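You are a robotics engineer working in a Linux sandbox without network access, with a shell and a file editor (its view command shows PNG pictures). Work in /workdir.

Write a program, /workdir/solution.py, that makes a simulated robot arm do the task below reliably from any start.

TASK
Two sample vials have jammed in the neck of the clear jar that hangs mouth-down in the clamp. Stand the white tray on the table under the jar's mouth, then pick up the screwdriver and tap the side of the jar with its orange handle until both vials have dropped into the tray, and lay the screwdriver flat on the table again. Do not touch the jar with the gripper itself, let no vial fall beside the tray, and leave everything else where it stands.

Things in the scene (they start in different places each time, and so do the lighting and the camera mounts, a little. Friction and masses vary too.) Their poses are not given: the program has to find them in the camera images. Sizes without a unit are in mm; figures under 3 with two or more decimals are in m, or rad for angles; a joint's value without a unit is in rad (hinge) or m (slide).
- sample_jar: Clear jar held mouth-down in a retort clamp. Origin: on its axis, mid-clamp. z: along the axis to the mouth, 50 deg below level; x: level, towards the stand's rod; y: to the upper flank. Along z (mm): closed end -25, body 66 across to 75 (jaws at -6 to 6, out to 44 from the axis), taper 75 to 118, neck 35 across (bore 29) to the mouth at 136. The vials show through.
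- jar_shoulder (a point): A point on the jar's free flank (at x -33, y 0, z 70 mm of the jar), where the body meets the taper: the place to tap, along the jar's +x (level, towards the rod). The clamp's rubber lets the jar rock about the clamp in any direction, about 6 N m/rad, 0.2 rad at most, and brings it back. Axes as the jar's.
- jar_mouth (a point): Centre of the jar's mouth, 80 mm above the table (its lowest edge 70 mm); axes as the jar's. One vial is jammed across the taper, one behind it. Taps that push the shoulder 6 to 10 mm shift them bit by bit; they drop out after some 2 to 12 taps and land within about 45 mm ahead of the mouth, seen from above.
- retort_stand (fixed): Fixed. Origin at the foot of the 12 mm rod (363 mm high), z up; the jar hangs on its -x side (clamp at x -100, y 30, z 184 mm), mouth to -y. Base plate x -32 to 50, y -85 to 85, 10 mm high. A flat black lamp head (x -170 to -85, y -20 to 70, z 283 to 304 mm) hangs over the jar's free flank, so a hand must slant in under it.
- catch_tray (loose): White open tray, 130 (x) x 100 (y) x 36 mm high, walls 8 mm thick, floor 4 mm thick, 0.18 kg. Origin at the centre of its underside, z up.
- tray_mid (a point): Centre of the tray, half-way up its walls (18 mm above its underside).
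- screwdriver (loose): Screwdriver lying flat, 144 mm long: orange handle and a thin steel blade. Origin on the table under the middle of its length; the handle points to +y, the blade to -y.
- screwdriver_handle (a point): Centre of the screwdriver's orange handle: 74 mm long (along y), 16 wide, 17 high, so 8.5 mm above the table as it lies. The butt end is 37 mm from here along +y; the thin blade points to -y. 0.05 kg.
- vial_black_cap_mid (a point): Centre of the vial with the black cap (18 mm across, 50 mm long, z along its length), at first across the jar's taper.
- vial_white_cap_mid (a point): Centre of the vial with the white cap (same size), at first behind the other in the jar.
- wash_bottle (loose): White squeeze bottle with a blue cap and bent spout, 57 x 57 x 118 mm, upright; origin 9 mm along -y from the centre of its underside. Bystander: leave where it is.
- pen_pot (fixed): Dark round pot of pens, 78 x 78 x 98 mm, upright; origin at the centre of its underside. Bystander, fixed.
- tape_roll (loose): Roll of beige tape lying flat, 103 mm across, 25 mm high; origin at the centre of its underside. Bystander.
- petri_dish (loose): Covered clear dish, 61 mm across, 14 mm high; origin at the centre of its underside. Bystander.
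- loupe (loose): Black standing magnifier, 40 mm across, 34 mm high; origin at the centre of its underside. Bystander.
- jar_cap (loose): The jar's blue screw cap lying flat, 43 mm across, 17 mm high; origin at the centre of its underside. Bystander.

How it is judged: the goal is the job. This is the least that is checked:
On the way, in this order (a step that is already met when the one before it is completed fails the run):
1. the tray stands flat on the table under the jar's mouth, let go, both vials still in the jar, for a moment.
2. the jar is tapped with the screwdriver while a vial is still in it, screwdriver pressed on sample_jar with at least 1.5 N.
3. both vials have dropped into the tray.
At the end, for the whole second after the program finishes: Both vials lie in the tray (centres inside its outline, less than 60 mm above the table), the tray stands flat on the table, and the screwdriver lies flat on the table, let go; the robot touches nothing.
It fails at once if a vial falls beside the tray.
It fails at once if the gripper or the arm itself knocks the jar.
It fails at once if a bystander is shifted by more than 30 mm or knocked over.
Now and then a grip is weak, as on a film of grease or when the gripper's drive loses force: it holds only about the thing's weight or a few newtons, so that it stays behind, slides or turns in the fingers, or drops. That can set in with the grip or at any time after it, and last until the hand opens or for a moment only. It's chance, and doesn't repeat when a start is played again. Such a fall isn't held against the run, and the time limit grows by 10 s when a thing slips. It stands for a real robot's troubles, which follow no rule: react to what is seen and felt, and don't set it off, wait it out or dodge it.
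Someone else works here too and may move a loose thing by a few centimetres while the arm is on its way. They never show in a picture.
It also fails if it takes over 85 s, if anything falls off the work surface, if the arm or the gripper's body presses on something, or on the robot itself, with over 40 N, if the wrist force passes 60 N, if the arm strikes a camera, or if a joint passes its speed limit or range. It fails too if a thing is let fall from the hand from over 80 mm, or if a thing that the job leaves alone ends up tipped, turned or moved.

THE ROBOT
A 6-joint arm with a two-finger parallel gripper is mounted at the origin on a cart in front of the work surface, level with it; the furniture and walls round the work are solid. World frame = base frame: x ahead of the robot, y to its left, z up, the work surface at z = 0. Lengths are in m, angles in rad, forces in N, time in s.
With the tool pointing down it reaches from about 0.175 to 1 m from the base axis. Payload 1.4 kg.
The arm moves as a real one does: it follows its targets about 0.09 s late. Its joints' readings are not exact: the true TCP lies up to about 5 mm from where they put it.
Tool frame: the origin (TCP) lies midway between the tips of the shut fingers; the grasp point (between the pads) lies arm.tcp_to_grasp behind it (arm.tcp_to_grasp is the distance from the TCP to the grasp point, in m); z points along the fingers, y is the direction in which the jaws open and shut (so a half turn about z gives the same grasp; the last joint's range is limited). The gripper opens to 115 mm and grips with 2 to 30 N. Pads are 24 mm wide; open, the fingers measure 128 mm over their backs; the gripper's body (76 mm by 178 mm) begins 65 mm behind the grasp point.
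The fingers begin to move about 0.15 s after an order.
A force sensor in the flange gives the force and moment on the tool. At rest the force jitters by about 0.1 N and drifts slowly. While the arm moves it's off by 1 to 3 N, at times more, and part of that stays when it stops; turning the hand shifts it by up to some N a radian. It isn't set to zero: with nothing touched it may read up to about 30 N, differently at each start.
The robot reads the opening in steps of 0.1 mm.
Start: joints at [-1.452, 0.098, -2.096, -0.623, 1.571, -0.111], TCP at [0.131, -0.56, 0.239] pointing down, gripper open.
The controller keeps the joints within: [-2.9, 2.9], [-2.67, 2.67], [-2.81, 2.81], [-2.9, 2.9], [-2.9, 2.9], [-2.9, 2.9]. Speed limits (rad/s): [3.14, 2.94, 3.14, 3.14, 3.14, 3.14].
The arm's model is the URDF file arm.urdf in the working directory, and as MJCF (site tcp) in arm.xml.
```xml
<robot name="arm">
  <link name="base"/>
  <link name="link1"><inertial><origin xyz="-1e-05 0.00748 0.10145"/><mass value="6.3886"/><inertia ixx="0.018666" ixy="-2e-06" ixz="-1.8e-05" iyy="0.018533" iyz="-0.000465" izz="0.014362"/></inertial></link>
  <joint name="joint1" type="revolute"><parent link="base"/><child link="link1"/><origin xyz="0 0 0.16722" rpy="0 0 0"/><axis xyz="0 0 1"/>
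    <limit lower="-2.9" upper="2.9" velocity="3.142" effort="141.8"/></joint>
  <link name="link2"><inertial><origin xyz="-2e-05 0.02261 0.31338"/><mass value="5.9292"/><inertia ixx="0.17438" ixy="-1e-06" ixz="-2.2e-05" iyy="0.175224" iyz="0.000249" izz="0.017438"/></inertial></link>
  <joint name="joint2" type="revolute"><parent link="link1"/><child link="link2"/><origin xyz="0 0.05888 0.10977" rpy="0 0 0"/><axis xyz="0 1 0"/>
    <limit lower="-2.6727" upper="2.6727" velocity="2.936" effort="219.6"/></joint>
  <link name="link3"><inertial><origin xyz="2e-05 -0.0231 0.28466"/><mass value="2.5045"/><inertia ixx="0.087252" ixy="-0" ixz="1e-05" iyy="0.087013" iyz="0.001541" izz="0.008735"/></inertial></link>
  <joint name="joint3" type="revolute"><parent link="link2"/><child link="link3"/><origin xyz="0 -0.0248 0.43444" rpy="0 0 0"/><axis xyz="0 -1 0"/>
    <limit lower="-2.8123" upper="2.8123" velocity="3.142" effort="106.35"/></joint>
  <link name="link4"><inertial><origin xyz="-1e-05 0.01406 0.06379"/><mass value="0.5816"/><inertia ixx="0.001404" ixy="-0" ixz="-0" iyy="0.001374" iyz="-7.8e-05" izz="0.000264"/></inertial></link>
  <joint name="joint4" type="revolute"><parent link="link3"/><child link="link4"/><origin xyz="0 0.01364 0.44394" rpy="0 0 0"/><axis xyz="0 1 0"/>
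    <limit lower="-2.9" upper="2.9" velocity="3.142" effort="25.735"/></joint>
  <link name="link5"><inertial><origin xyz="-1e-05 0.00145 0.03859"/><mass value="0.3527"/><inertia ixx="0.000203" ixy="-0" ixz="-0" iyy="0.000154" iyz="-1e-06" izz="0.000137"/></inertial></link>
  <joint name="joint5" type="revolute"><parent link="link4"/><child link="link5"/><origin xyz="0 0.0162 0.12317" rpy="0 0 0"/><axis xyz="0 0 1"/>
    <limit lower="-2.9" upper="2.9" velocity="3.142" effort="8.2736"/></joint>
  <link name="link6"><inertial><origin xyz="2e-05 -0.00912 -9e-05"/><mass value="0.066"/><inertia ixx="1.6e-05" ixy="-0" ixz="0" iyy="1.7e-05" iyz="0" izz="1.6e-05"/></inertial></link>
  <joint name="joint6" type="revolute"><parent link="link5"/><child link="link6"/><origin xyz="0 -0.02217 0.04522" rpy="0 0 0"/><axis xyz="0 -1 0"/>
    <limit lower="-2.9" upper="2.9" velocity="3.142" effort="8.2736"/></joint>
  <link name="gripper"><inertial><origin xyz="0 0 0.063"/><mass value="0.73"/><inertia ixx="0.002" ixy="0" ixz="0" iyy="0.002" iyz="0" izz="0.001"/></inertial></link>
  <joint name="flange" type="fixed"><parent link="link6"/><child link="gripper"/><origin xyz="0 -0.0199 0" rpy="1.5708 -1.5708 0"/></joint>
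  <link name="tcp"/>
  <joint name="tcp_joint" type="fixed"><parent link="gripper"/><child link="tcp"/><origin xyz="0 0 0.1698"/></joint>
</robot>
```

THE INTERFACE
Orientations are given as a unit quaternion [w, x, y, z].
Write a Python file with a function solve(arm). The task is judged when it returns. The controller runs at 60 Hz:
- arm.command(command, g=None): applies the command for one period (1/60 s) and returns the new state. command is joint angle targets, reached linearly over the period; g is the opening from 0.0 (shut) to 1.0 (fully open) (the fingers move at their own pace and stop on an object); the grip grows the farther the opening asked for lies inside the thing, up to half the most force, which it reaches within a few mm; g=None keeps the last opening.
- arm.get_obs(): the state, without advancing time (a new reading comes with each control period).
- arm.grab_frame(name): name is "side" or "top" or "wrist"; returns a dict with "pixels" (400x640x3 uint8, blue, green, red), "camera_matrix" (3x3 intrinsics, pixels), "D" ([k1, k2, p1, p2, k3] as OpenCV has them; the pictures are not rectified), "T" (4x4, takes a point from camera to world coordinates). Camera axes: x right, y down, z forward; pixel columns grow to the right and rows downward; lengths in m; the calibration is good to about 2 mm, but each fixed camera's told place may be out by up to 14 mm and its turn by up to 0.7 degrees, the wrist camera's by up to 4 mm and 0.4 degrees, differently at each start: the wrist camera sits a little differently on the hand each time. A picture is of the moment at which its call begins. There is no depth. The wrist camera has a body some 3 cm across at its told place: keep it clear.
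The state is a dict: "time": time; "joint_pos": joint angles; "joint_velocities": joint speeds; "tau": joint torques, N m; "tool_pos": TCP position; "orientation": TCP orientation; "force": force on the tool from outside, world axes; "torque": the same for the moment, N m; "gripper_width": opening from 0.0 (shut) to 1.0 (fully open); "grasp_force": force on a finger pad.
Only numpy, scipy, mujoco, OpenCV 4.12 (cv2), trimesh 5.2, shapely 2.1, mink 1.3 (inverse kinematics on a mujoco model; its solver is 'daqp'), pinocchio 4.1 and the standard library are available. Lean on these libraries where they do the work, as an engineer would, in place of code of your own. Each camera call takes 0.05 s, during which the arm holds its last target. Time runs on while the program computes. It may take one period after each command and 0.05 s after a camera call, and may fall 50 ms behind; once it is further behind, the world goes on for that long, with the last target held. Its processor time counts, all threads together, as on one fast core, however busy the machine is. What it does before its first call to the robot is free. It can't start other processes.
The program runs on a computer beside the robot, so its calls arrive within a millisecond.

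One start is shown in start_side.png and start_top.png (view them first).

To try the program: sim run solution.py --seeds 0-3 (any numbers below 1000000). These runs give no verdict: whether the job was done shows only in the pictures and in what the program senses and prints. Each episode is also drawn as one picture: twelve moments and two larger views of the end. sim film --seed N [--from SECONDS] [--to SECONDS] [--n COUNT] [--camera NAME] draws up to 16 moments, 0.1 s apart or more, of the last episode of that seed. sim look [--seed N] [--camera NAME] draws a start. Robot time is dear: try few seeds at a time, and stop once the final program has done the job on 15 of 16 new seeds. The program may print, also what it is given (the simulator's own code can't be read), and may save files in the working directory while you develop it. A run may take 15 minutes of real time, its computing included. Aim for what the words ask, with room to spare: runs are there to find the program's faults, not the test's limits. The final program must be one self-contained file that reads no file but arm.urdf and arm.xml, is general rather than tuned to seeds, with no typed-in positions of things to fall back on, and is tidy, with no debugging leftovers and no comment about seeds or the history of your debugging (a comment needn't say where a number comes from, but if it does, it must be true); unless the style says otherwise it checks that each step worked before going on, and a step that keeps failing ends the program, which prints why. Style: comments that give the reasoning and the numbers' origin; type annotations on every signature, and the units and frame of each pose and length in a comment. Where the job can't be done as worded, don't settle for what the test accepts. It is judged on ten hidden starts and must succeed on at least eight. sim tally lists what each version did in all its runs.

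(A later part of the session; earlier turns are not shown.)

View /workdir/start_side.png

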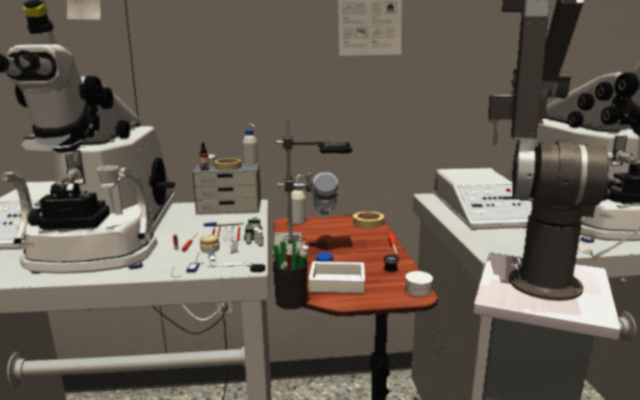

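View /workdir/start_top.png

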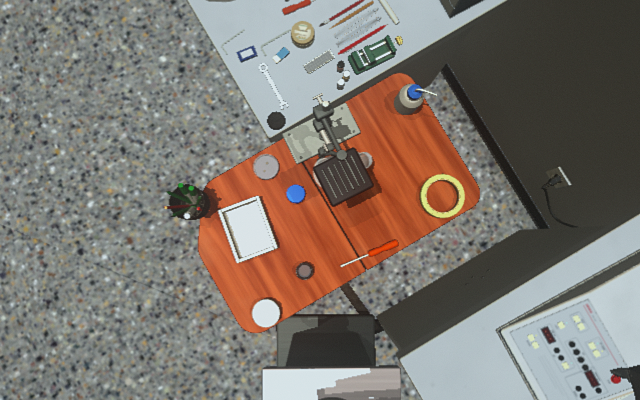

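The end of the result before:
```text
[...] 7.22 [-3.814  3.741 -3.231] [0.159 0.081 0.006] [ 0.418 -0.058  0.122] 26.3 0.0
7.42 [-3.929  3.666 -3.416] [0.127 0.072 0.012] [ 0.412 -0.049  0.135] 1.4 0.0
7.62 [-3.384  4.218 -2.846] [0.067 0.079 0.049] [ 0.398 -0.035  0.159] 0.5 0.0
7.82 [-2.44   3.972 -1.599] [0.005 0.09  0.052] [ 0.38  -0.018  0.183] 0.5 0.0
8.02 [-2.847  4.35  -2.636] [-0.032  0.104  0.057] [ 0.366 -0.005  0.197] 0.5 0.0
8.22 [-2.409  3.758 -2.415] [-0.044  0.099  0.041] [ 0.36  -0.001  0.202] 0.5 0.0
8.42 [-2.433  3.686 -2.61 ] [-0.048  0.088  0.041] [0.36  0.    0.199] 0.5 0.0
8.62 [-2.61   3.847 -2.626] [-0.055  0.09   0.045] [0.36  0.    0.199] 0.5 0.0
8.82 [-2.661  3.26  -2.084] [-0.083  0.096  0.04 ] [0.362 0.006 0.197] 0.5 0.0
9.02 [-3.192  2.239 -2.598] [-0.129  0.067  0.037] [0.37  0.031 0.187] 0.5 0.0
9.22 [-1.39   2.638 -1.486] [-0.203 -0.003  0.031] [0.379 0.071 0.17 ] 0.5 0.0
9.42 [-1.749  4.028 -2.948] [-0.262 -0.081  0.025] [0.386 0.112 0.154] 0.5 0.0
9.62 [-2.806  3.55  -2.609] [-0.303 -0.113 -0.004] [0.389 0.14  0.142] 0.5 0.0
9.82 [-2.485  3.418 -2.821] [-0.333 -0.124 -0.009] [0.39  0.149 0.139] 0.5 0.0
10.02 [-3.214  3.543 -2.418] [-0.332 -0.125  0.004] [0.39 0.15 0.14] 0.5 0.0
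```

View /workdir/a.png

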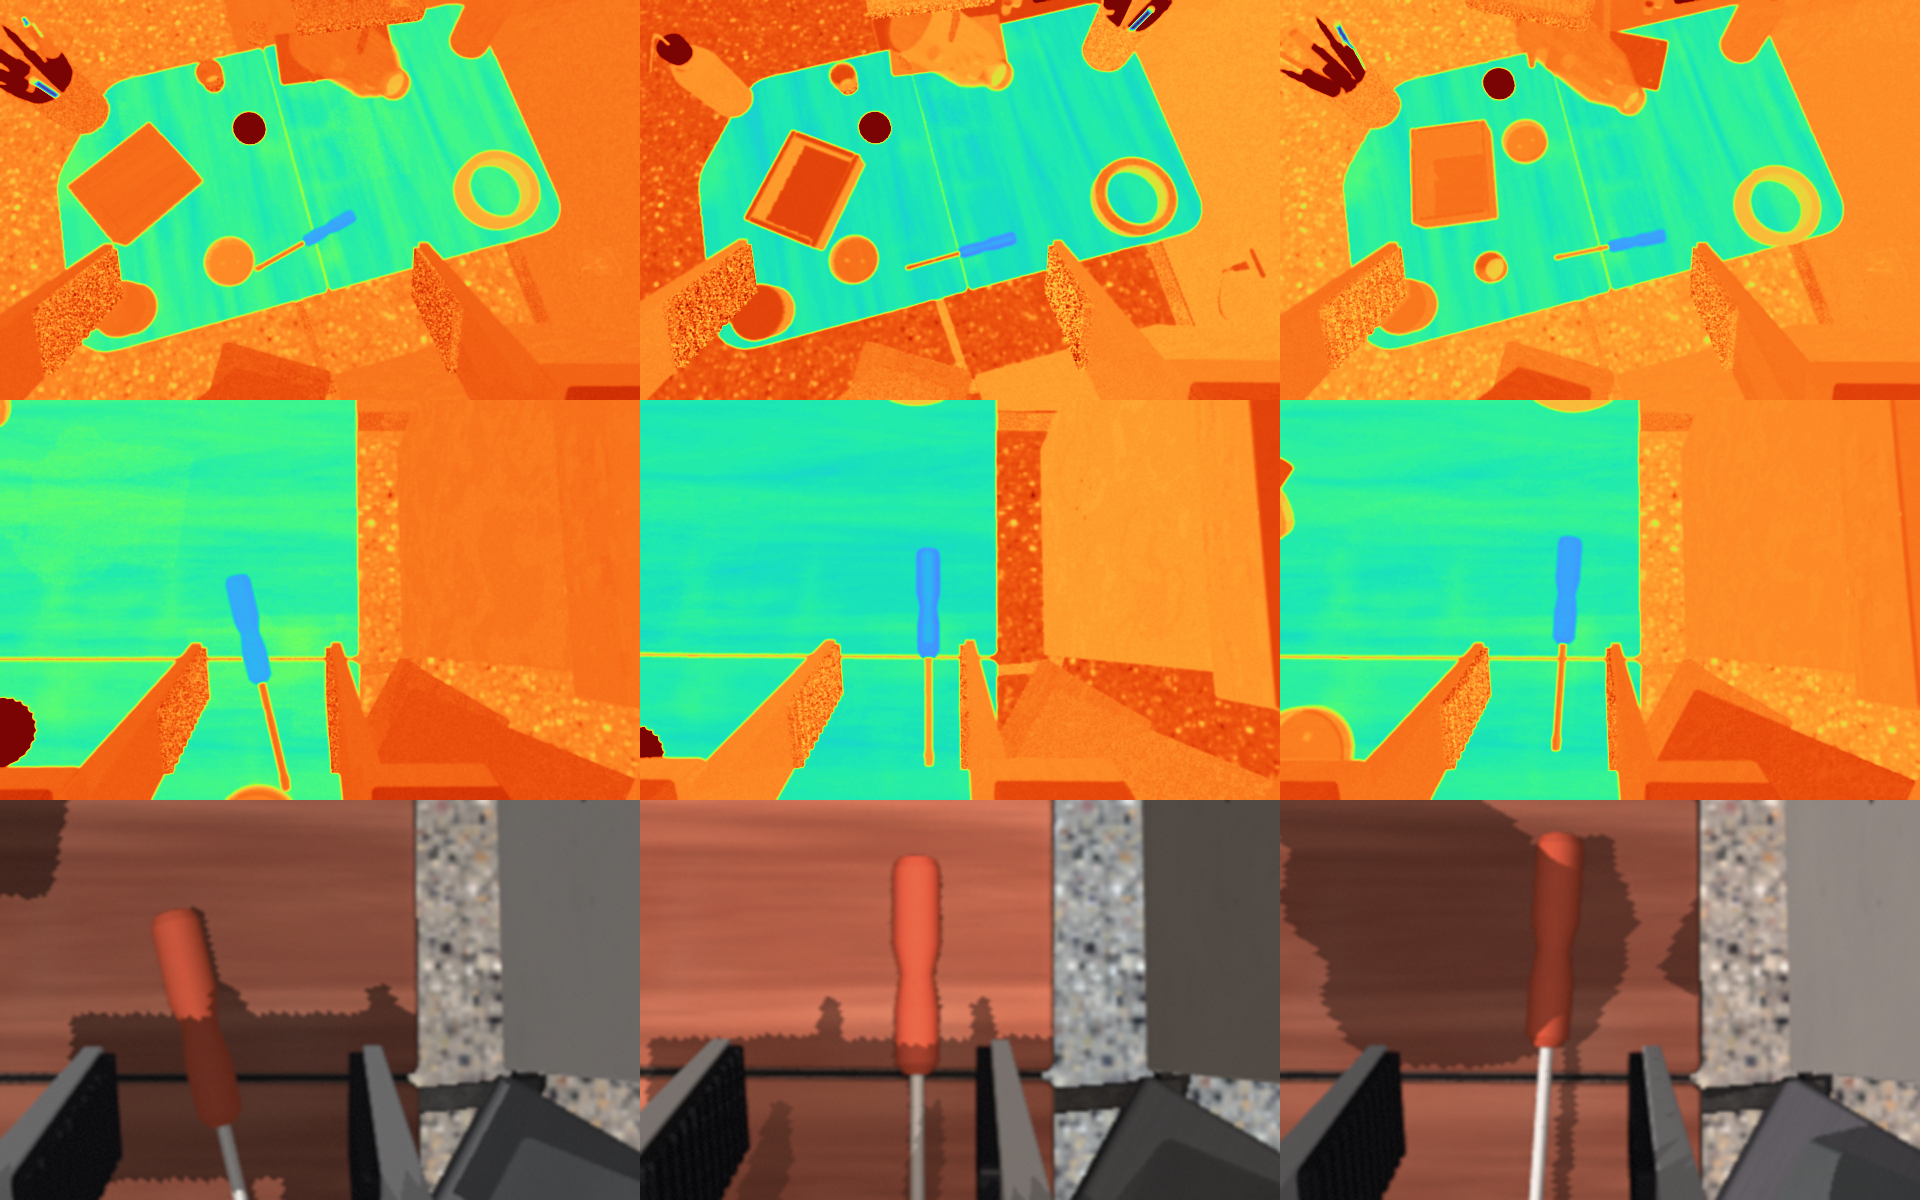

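```bash
cd /workdir; cat > part1.py <<'E'
"""Stand the tray under the jar, tap the jammed vials out with the screwdriver, lay it down again.

Conventions: lengths in m, angles in rad, forces in N, times in s, picture positions in px.
A `Pose` is a 4x4 matrix that takes a thing's own coordinates to the world (= base) frame.
A `Hand` is (x, y, z, yaw, slant, roll): the TCP in the world frame and the hand's attitude. With
slant = roll = 0 the fingers point down and tool x (the camera's side) has the heading `yaw`;
slant tips the fingers towards that heading, and roll then tips them to its left.
"""
from __future__ import annotations

from collections.abc import Callable, Sequence
from itertools import product
from typing import Any

import cv2
import mink
import mujoco
import numpy as np
from scipy.ndimage import map_coordinates
from scipy.optimize import least_squares
from scipy.spatial.transform import Rotation

cv2.setNumThreads(1)

Array = np.ndarray
Pose = np.ndarray
Hand = np.ndarray
Vector = Sequence[float] | np.ndarray
DEG = np.pi / 180


class Setback(Exception):
    """A step did not work; the message says why."""


# ---------------------------------------------------------------- geometry

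def pose(xyz: Vector, yaw: float = 0.0) -> Pose:
    """Upright pose at `xyz` (m), turned by `yaw` (rad) about z, both in the parent frame."""
    matrix = np.eye(4)
    matrix[:3, :3] = Rotation.from_euler("z", yaw).as_matrix()
    matrix[:3, 3] = xyz
    return matrix


def apply(frame: Pose, points: Vector) -> Array:
    """Points (m) given in `frame`, expressed in its parent frame."""
    return np.asarray(points) @ frame[:3, :3].T + frame[:3, 3]


def heading(frame: Pose) -> float:
    """Direction of the frame's x axis (rad) in its parent's xy plane."""
    return float(np.arctan2(frame[1, 0], frame[0, 0]))


def tilt(frame: Pose) -> float:
    """Angle (rad) between the frame's z axis and its parent's."""
    return float(np.arccos(np.clip(frame[2, 2], -1, 1)))


def lattice(xs: Vector, ys: Vector, zs: Vector) -> Array:
    """All combinations of the given coordinates; two values of each give a box's corners."""
    return np.array(list(product(xs, ys, zs)), float)


def hand_in(frame: Pose, xyz: Vector, yaw: float, slant: float, roll: float = 0.0) -> Hand:
    """The hand whose TCP (m) and yaw (rad) are given in the upright frame `frame`."""
    return np.r_[apply(frame, xyz), heading(frame) + yaw, slant, roll]


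def tool_pose(hand: Hand) -> Pose:
    """The tool frame of a hand, in the world frame."""
    matrix = pose(hand[:3])
    attitude = Rotation.from_euler("ZXY", [hand[3], hand[5], -hand[4]]).as_matrix()
    matrix[:3, :3] = attitude @ np.diag([1.0, -1.0, -1.0])
    return matrix


def shifted(hand: Hand, offset: Vector) -> Hand:
    """The hand moved by `offset` (m, world frame)."""
    return hand + np.r_[offset, 0, 0, 0]


def backed(hand: Hand, distance: float) -> Hand:
    """The hand drawn back by `distance` (m) along its fingers."""
    return shifted(hand, -distance * tool_pose(hand)[:3, 2])


# ---------------------------------------------------------------- the things (sizes: task sheet)

# The jar in the stand's frame: clamped at (-100, 30, 184) mm, axis 50 deg below level towards -y.
JAR = pose([-0.100, 0.030, 0.184])
JAR[:3, :3] = Rotation.from_euler("x", (90 + 50) * DEG).as_matrix()
JAR_PROFILE = np.array([[-0.025, 0.033], [0.075, 0.033], [0.118, 0.0175], [0.136, 0.0175]])  # z, radius
MOUTH = apply(JAR, [0, 0, 0.136])                                    # m, stand frame
LAMP = np.array([[-0.170, -0.020, 0.283], [-0.085, 0.070, 0.304]])   # m, stand frame: two corners
PLATE = lattice([-0.032, 0.050], [-0.085, 0.085], [0, 0.010])        # m, stand frame
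TRAY = lattice([-0.065, 0.065], [-0.050, 0.050], [0, 0.036])         # m, tray frame
TRAY_HEIGHT, TRAY_WALL, TRAY_FLOOR = 0.036, 0.008, 0.004
# The screwdriver's frame here: origin at the handle's centre, x towards the butt, z up as it lies.
HANDLE_HALF, HANDLE_WIDTH, HANDLE_AXIS_HEIGHT = 0.037, 0.016, 0.0085


def jar_section(profile: Array) -> Array:
    """Vertices (m, stand frame) of the part of the jar with the given (z, radius) rings."""
    angles = np.linspace(0, 2 * np.pi, 32, endpoint=False)
    return apply(JAR, [[r * np.cos(a), r * np.sin(a), z] for z, r in profile for a in angles])


STAND_PARTS = [PLATE, jar_section(JAR_PROFILE[:3]), jar_section(JAR_PROFILE[2:])]  # each is convex


# ---------------------------------------------------------------- vision

class Shot:
    """An undistorted picture, split by colour.

    Green over red hardly changes with light or shadow. Divided by the table's own value it was
    about 0.72 on the orange handle and above 1.4 on white, grey and black things in trial pictures.
    """

    def __init__(self, frame: dict[str, Any]) -> None:
        self.intrinsics = np.asarray(frame["camera_matrix"], float)
        self.camera: Pose = np.asarray(frame["T"], float)
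        self.pixels = cv2.undistort(frame["pixels"], self.intrinsics, np.asarray(frame["D"], float))
        colour = cv2.GaussianBlur(self.pixels.astype(np.float32), (0, 0), 0.7) + 2
        ratio = colour[..., 1] / colour[..., 2]
        counts, bins = np.histogram(ratio[::2, ::2], np.arange(0.25, 0.72, 0.02))
        tone = ratio / (bins[np.convolve(counts, [1, 2, 1], "same").argmax()] + 0.01)
        self.grey = colour.mean(axis=2)
        # Soft masks, 0 to 1.
        self.neutral = np.clip((tone - 1.15) / 0.3, 0, 1)
        self.orange = np.clip((0.90 - tone) / 0.12, 0, 1)
        self.table = 1 - self.neutral
        table_red = np.median(colour[..., 2][np.abs(tone - 1) < 0.1])
        self.black = self.neutral * np.clip((0.65 - self.grey / table_red) / 0.25, 0, 1)
        self.pale = self.neutral - self.black

    def project(self, points: Array) -> Array:
        """Picture positions (px) of points (m, world frame)."""
        rays = (points - self.camera[:3, 3]) @ self.camera[:3, :3] @ self.intrinsics.T
        return rays[..., :2] / np.maximum(rays[..., 2:], 1e-3)

    def rectify(self, layer: Array, frame: Pose, xs: Array, ys: Array, z: float) -> Array:
        """`layer` on the grid xs (rows) by ys (columns) at height z (all m, in `frame`); 0 if unseen."""
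        grid = np.stack(np.broadcast_arrays(xs[:, None], ys[None, :], z), axis=-1)
        where = self.project(apply(frame, grid)).astype(np.float32)
        return cv2.remap(layer.astype(np.float32), where, None, cv2.INTER_LINEAR)


def sample(layer: Array, where: Array) -> Array:
    """Values of `layer` at picture positions (px); NaN outside the picture."""
    return map_coordinates(layer, [where[..., 1], where[..., 0]], order=1, cval=np.nan)


class TableMap:
    """Extent of the red table top, from the top camera: the region in which things are sought."""

    STEP = 0.004  # m per cell

    def __init__(self, top: Shot) -> None:
        xs, ys = np.arange(0, 1.1, self.STEP), np.arange(-0.7, 0.7, self.STEP)  # m, all within reach
        red = (top.rectify(top.table, np.eye(4), xs, ys, 0.0) > 0.5).astype(np.uint8)
        red = cv2.morphologyEx(red, cv2.MORPH_OPEN, np.ones((3, 3), np.uint8))
        red = cv2.morphologyEx(red, cv2.MORPH_CLOSE, np.ones((5, 5), np.uint8))  # bridges the seam
        contours, _ = cv2.findContours(red, cv2.RETR_EXTERNAL, cv2.CHAIN_APPROX_SIMPLE)
        if not contours:
            raise Setback("the table is not in the top camera's picture")
        hull = cv2.convexHull(max(contours, key=cv2.contourArea))
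        inside = cv2.fillConvexPoly(np.zeros_like(red), hull, 1)
        col, row, cols, rows = cv2.boundingRect(hull)
        self.xs, self.ys = xs[row:row + rows], ys[col:col + cols]  # m, world frame
        self.inside = inside[row:row + rows, col:col + cols] > 0
        self.centre = np.array([self.xs.mean(), self.ys.mean(), 0.0])  # m, world frame

    def match(self, shot: Shot, probes: Sequence[tuple[Array, Array]]) -> tuple[Pose, float]:
        """Upright pose, facing away from the robot, at which a pattern fits best, and its score (0..1).

        A probe is a soft mask and level points (m, the thing's frame) at which it should be set.
        """
        margin = 55  # cells: more than the farthest probe point
        xs, ys = (axis[0] + self.STEP * np.arange(-margin, len(axis) + margin) for axis in (self.xs, self.ys))
        planes = [shot.rectify(layer, np.eye(4), xs, ys, points[0, 2]) for layer, points in probes]
        rows, cols = self.inside.shape
        best, best_score = np.eye(4), -1.0
        for yaw in np.arange(-90, 90, 4) * DEG:
            score = np.zeros((rows, cols), np.float32)
            for plane, (_, points) in zip(planes, probes):
                cells = np.rint(apply(pose([0, 0, 0], yaw), points)[:, :2] / self.STEP).astype(int) + margin
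                score += sum(plane[i:i + rows, j:j + cols] for i, j in cells) / len(cells) / len(probes)
            if score.max() > best_score:
                best_score = float(score.max())
                i, j = np.unravel_index(score.argmax(), score.shape)
                best = pose([self.xs[i], self.ys[j], 0], yaw)
        return best, best_score


def border(low: Vector, high: Vector, z: float, grow: float) -> Array:
    """Points round the rectangle from `low` to `high` (m), grown by `grow`, at height z."""
    points = lattice(np.linspace(low[0] - grow, high[0] + grow, 7), np.linspace(low[1] - grow, high[1] + grow, 7), [z])
    return points[np.pad(np.zeros((5, 5), bool), 1, constant_values=True).ravel()]


def spot_stand(table: TableMap, top: Shot) -> Pose:
    """Rough pose of the stand: a black lamp head with table round it, and a pale plate beyond."""
    lamp_top = LAMP[1, 2]
    plate = lattice([-0.022, 0.010, 0.040], [-0.075, -0.050, 0.050, 0.075], [0.010])
    stand, score = table.match(top, [(top.black, border(*LAMP, lamp_top, -0.006)),
                                     (top.table, border(*LAMP, lamp_top, 0.008)),
                                     (top.pale, plate)])
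    if score < 0.55:
        raise Setback("the stand is not in the top camera's picture")
    return stand


def spot_tray(table: TableMap, shot: Shot) -> Pose:
    """Rough pose of the tray: a pale rectangle with table round it."""
    tray, score = table.match(shot, [(shot.pale, border(TRAY[0], TRAY[-1], TRAY_HEIGHT, -0.006)),
                                     (shot.pale, border(TRAY[0], TRAY[-1], TRAY_HEIGHT, -0.030)),
                                     (shot.table, border(TRAY[0], TRAY[-1], TRAY_HEIGHT, 0.010))])
    if score < 0.7:
        raise Setback("the tray is not in sight")
    return tray


def outline(shot: Shot, parts: Sequence[Array], frame: Pose) -> tuple[Array, Array]:
    """Points (m, in `frame`) about 7 px apart on the convex parts' outlines, and their outward normals."""
    points, normals = [], []
    for part in parts:
        seen = shot.project(apply(frame, part))
        hull = cv2.convexHull(seen.astype(np.float32), returnPoints=False).ravel()
        for a, b in zip(hull, np.roll(hull, -1)):
            edge = seen[b] - seen[a]
            length = np.linalg.norm(edge)
            count = int(np.clip(round(length / 7), 1, 60))
            points.append(part[a] + np.outer((np.arange(count) + 0.5) / count, part[b] - part[a]))
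            normals.append(np.tile(np.array([edge[1], -edge[0]]) / max(length, 1e-6), (count, 1)))
    return np.concatenate(points), np.concatenate(normals)


def align(shots: Sequence[Shot], parts: Sequence[Array], guess: Pose, span: float, turn: float) -> Pose:
    """Slide (up to `span`, m) and turn (up to `turn`, rad) the guess until its outline borders on table."""
    steps = np.arange(-span, span + 1e-6, 0.004)
    slides = lattice(steps, steps, [0])
    outlines = [[column[::2] for column in outline(shot, parts, guess)] for shot in shots]
    best, best_score = guess, -np.inf
    for yaw in np.arange(-turn, turn + 1e-6, 3 * DEG):
        turned = guess @ pose([0, 0, 0], yaw)
        score = np.zeros(len(slides))
        for shot, (points, normals) in zip(shots, outlines):
            where = shot.project(apply(turned, points) + slides[:, None])
            step = sample(shot.neutral, where - 5 * normals) - sample(shot.neutral, where + 5 * normals)
            score += np.nansum(step, axis=1)
        if score.max() > best_score:
            best, best_score = pose(slides[score.argmax()]) @ turned, score.max()
    return best


def edges(shot: Shot, parts: Sequence[Array], frame: Pose, reach: int) -> tuple[Array, Array, Array]:
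    """Outline points (m, in `frame`) with a step to table colour within `reach` px: points, normals, steps (px)."""
    points, normals = outline(shot, parts, frame)
    offsets = np.arange(-reach - 2, reach + 2.1, 0.5)
    start = shot.project(apply(frame, points))
    profile = sample(shot.neutral, start[:, None] + offsets[:, None] * normals[:, None])
    # The mask must fall through one half, and stay high for 2 px before and low for 2 px after.
    crossing = ((profile[:, 4:-5] >= 0.5) & (profile[:, 5:-4] < 0.5)
                & (profile[:, :-9] > 0.7) & (profile[:, 9:] < 0.3))
    middles = offsets[4:-5] + 0.25
    nearest = middles[np.where(crossing, np.abs(middles), np.inf).argmin(axis=1)]
    found = crossing.any(axis=1)
    return points[found], normals[found], (start + nearest[:, None] * normals)[found]


def refine(shots: Sequence[Shot], parts: Sequence[Array], guess: Pose, lean: float) -> tuple[Pose, int]:
    """Fit the outline to the pictures. Returns the pose and how many edge points lie within 2 px of it.

    `lean` (rad) is how far the thing may be expected to tilt. Its height may differ by some mm
    from the guess, since neither the arm's readings nor the camera's mount are exact.
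    """
    spread = np.array([0.02, 0.02, 0.001 + 0.03 * lean, lean, lean, 0.2])  # m and rad worth 1 px

    def moved(change: Array) -> Pose:
        step = pose(change[:3])
        step[:3, :3] = Rotation.from_rotvec(change[3:]).as_matrix()
        return guess @ step

    def misfit(change: Array, found: list[tuple[Array, Array, Array]]) -> Array:
        frame = moved(change)
        gaps = [((shot.project(apply(frame, points)) - seen) * normals).sum(axis=1)
                for shot, (points, normals, seen) in zip(shots, found)]
        return np.concatenate([*gaps, change / spread])

    change = np.zeros(6)
    for reach in (12, 6, 4):
        found = [edges(shot, parts, moved(change), reach) for shot in shots]
        change = least_squares(misfit, change, args=(found,), loss="soft_l1", x_scale=spread, max_nfev=12).x
    return moved(change), int((np.abs(misfit(change, found)[:-6]) < 2).sum())


def orange_blobs(shot: Shot, frame: Pose, xs: Array, ys: Array, z: float) -> list[Array]:
    """Orange patches, largest first, as points (m) in the plane z of `frame`, on the grid xs by ys."""
    mask = (shot.rectify(shot.orange, frame, xs, ys, z) > 0.5).astype(np.uint8)
    count, labels, stats, _ = cv2.connectedComponentsWithStats(mask)
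    cell = (xs[1] - xs[0]) * (ys[1] - ys[0])
    areas = {label: stats[label, cv2.CC_STAT_AREA] * cell for label in range(1, count)}
    cells = [np.nonzero(labels == label) for label in sorted(areas, key=areas.get, reverse=True) if areas[label] > 1.5e-4]
    return [np.c_[xs[rows], ys[cols]] for rows, cols in cells]


def find_screwdriver(table: TableMap, shot: Shot) -> Pose:
    """Pose of the lying screwdriver: an orange bar of the handle's size with a blade at one end."""
    xs, ys = (np.arange(axis[0] - 0.03, axis[-1] + 0.03, 0.001) for axis in (table.xs, table.ys))
    for blob in orange_blobs(shot, np.eye(4), xs, ys, HANDLE_AXIS_HEIGHT):
        middle = blob.mean(axis=0)
        axes = np.linalg.eigh(np.cov(blob.T))[1]  # across, along
        low, high = np.percentile((blob - middle) @ axes, [0.5, 99.5], axis=0)
        width, length = high - low
        if not (0.060 < length < 0.090 and 0.008 < width < 0.026):
            continue
        centre = np.r_[middle + axes[:, 1] * (low[1] + high[1]) / 2, HANDLE_AXIS_HEIGHT]
        options = [pose(centre, np.arctan2(sign * axes[1, 1], sign * axes[0, 1])) for sign in (1, -1)]
        blades = []
        for option in options:
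            strip = shot.rectify(shot.neutral, option, np.arange(-0.085, -0.042, 0.002), np.arange(-0.012, 0.0121, 0.001), 0)
            blades.append(np.mean(strip[:, 7:-7].max(axis=1) - np.minimum(strip[:, 0], strip[:, -1])))
        if max(blades) > 0.25:
            return options[int(np.argmax(blades))]
    raise Setback("the screwdriver is not in sight")
E
cat > t1.py <<'E'
from part1 import *
import pickle,time,glob
def draw(sh,parts,T,im,col=(0,255,0)):
    p,n=outline(sh,parts,T)
    for u in sh.project(apply(T,p)): cv2.circle(im,tuple(np.rint(u).astype(int).tolist()),1,col,-1)
def d(T): return np.round(T[:3,3]*1000,1),round(heading(T)/DEG,1),round(tilt(T)/DEG,1)
if __name__=='__main__':
  cols=[]
  for fn in sorted(glob.glob('d/p1_*')):
    out,log=pickle.load(open(fn,'rb')); t=time.process_time()
    top=Shot(out[0][1]['top']); tm=TableMap(top); st=spot_stand(tm,top); tr=spot_tray(tm,top); sd=find_screwdriver(tm,top)
    print(fn,time.process_time()-t,d(st),d(tr),d(sd))
    W=[Shot(f['wrist']) for o,f in out[1:]]; t=time.process_time()
    a=align(W[:2],STAND_PARTS,st,.036,9*DEG); s2,n=refine(W[:2],STAND_PARTS,a,.001); print(' stand',time.process_time()-t,d(a),d(s2),n)
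    for w in W[:2]: r,n=refine([w],STAND_PARTS,a,.001);print('    ',d(r),n)
    for w in (W[0],W[3]):
        t=time.process_time();a=spot_tray(tm,w); t2,n=refine([w],[TRAY],align([w],[TRAY],a,.012,6*DEG),.02); print(' tray',time.process_time()-t,d(a),d(t2),n)
    for w in (W[0],W[2]): print(' sd',d(find_screwdriver(tm,w)))
    ims=[top.pixels.copy()]+[W[i].pixels.copy() for i in (0,1,3)]
    draw(top,STAND_PARTS+[lattice(*LAMP.T)],st,ims[0]);draw(top,[TRAY],tr,ims[0])
    draw(W[0],STAND_PARTS+[lattice(*LAMP.T)],s2,ims[1]);draw(W[1],STAND_PARTS,s2,ims[2]);draw(W[3],[TRAY],t2,ims[3])
    cols.append(np.vstack(ims))
  cv2.imwrite('a.png',np.hstack(cols[:3]))
E
python t1.py
```

View /workdir/a.png

```text
d/p1_2581.pkl 0.5174850199999999 (array([708., -12.,   0.]), 22.0, 0.0) (array([448., 196.,   0.]), -34.0, 0.0) (array([455.4, -64.4,   8.5]), -46.6, 0.0)
 stand 0.2557024430000001 (array([700., -20.,   0.]), 22.0, 0.0) (array([ 7.017e+02, -1.570e+01, -1.000e-01]), 22.7, 0.0) 93
     (array([701.5, -15.2,   2.3]), 22.8, 0.0) 50
     (array([700.9, -15.7,  -0. ]), 22.4, 0.0) 48
 tray 0.20604052299999998 (array([440., 180.,   0.]), -30.0, 0.0) (array([441.3, 188.4,   2.5]), -31.1, 1.2) 54
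 tray 0.19217216500000012 (array([448., 188.,   0.]), -26.0, 0.0) (array([445.4, 189.5,   0.5]), -31.4, 0.4) 90
 sd (array([451.7, -69.9,   8.5]), -45.8, 0.0)
 sd (array([451.8, -66.7,   8.5]), -45.5, 0.0)
d/p1_5031.pkl 0.42063302700000005 (array([700.,  24.,   0.]), 22.0, 0.0) (array([440., 148.,   0.]), -6.0, 0.0) (array([ 432.7, -101.8,    8.5]), -59.7, 0.0)
 stand 0.17512047699999922 (array([700.,  28.,   0.]), 22.0, 0.0) (array([703.2,  30. ,   0.8]), 21.9, 0.0) 77
     (array([7.045e+02, 2.930e+01, 5.000e-01]), 21.7, 0.0) 42
     (array([ 7.028e+02,  3.110e+01, -4.000e-01]), 21.6, 0.0) 39
 tray 0.1357302210000002 (array([444., 144.,   0.]), -6.0, 0.0) (array([443.7, 148.4,   0.7]), -6.8, 1.3) 53
 tray 0.14329350399999985 (array([452., 168.,   0.]), 2.0, 0.0) (array([451.4, 161.7,   1.7]), -6.4, 0.1) 67
 sd (array([436.2, -98.4,   8.5]), -59.2, 0.0)
 sd (array([437.5, -96.2,   8.5]), -59.3, 0.0)
d/p1_6443.pkl 0.3257209450000005 (array([672.,   4.,   0.]), 2.0, 0.0) (array([444., 152.,   0.]), 26.0, 0.0) (array([ 424.9, -102.6,    8.5]), -63.3, 0.0)
 stand 0.18545795200000015 (array([692.,   0.,   0.]), 2.0, 0.0) (array([ 6.935e+02, -1.000e-01,  1.100e+00]), 1.7, 0.0) 102
     (array([694.1,  -1. ,   0.9]), 1.2, 0.0) 50
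     (array([6.938e+02, 7.000e-01, 2.000e-01]), 1.8, 0.0) 52
 tray 0.11804780200000042 (array([464., 144.,   0.]), 22.0, 0.0) (array([467.5, 148.6,  -1.6]), 23.0, 0.3) 53
 tray 0.13853242199999993 (array([472., 156.,   0.]), 14.0, 0.0) (array([ 4.692e+02,  1.535e+02, -4.000e-01]), 23.0, 0.1) 68
 sd (array([ 444.6, -108.9,    8.5]), -63.3, 0.0)
 sd (array([ 442.7, -103.4,    8.5]), -63.4, 0.0)
d/p1_785.pkl 0.29017906900000057 (array([692., -24.,   0.]), 14.0, 0.0) (array([448., 160.,   0.]), 34.0, 0.0) (array([ 425. , -107.6,    8.5]), -74.3, 0.0)
 stand 0.1653433230000001 (array([692., -12.,   0.]), 17.0, 0.0) (array([692.5,  -9.6,   1.5]), 16.8, 0.0) 103
     (array([693.3,  -9.7,   2.6]), 16.8, 0.0) 52
     (array([ 6.929e+02, -8.800e+00,  1.000e-01]), 16.7, 0.0) 54
 tray 0.13391812999999964 (array([452., 168.,   0.]), 38.0, 0.0) (array([455.8, 171.4,   0.9]), 36.5, 0.4) 51
 tray 0.13004710599999925 (array([448., 192.,   0.]), 34.0, 0.0) (array([443. , 192.5,   2.6]), 36.7, 0.2) 82
 sd (array([428.8, -97.6,   8.5]), -74.3, 0.0)
 sd (array([429.2, -96.9,   8.5]), -74.1, 0.0)
```

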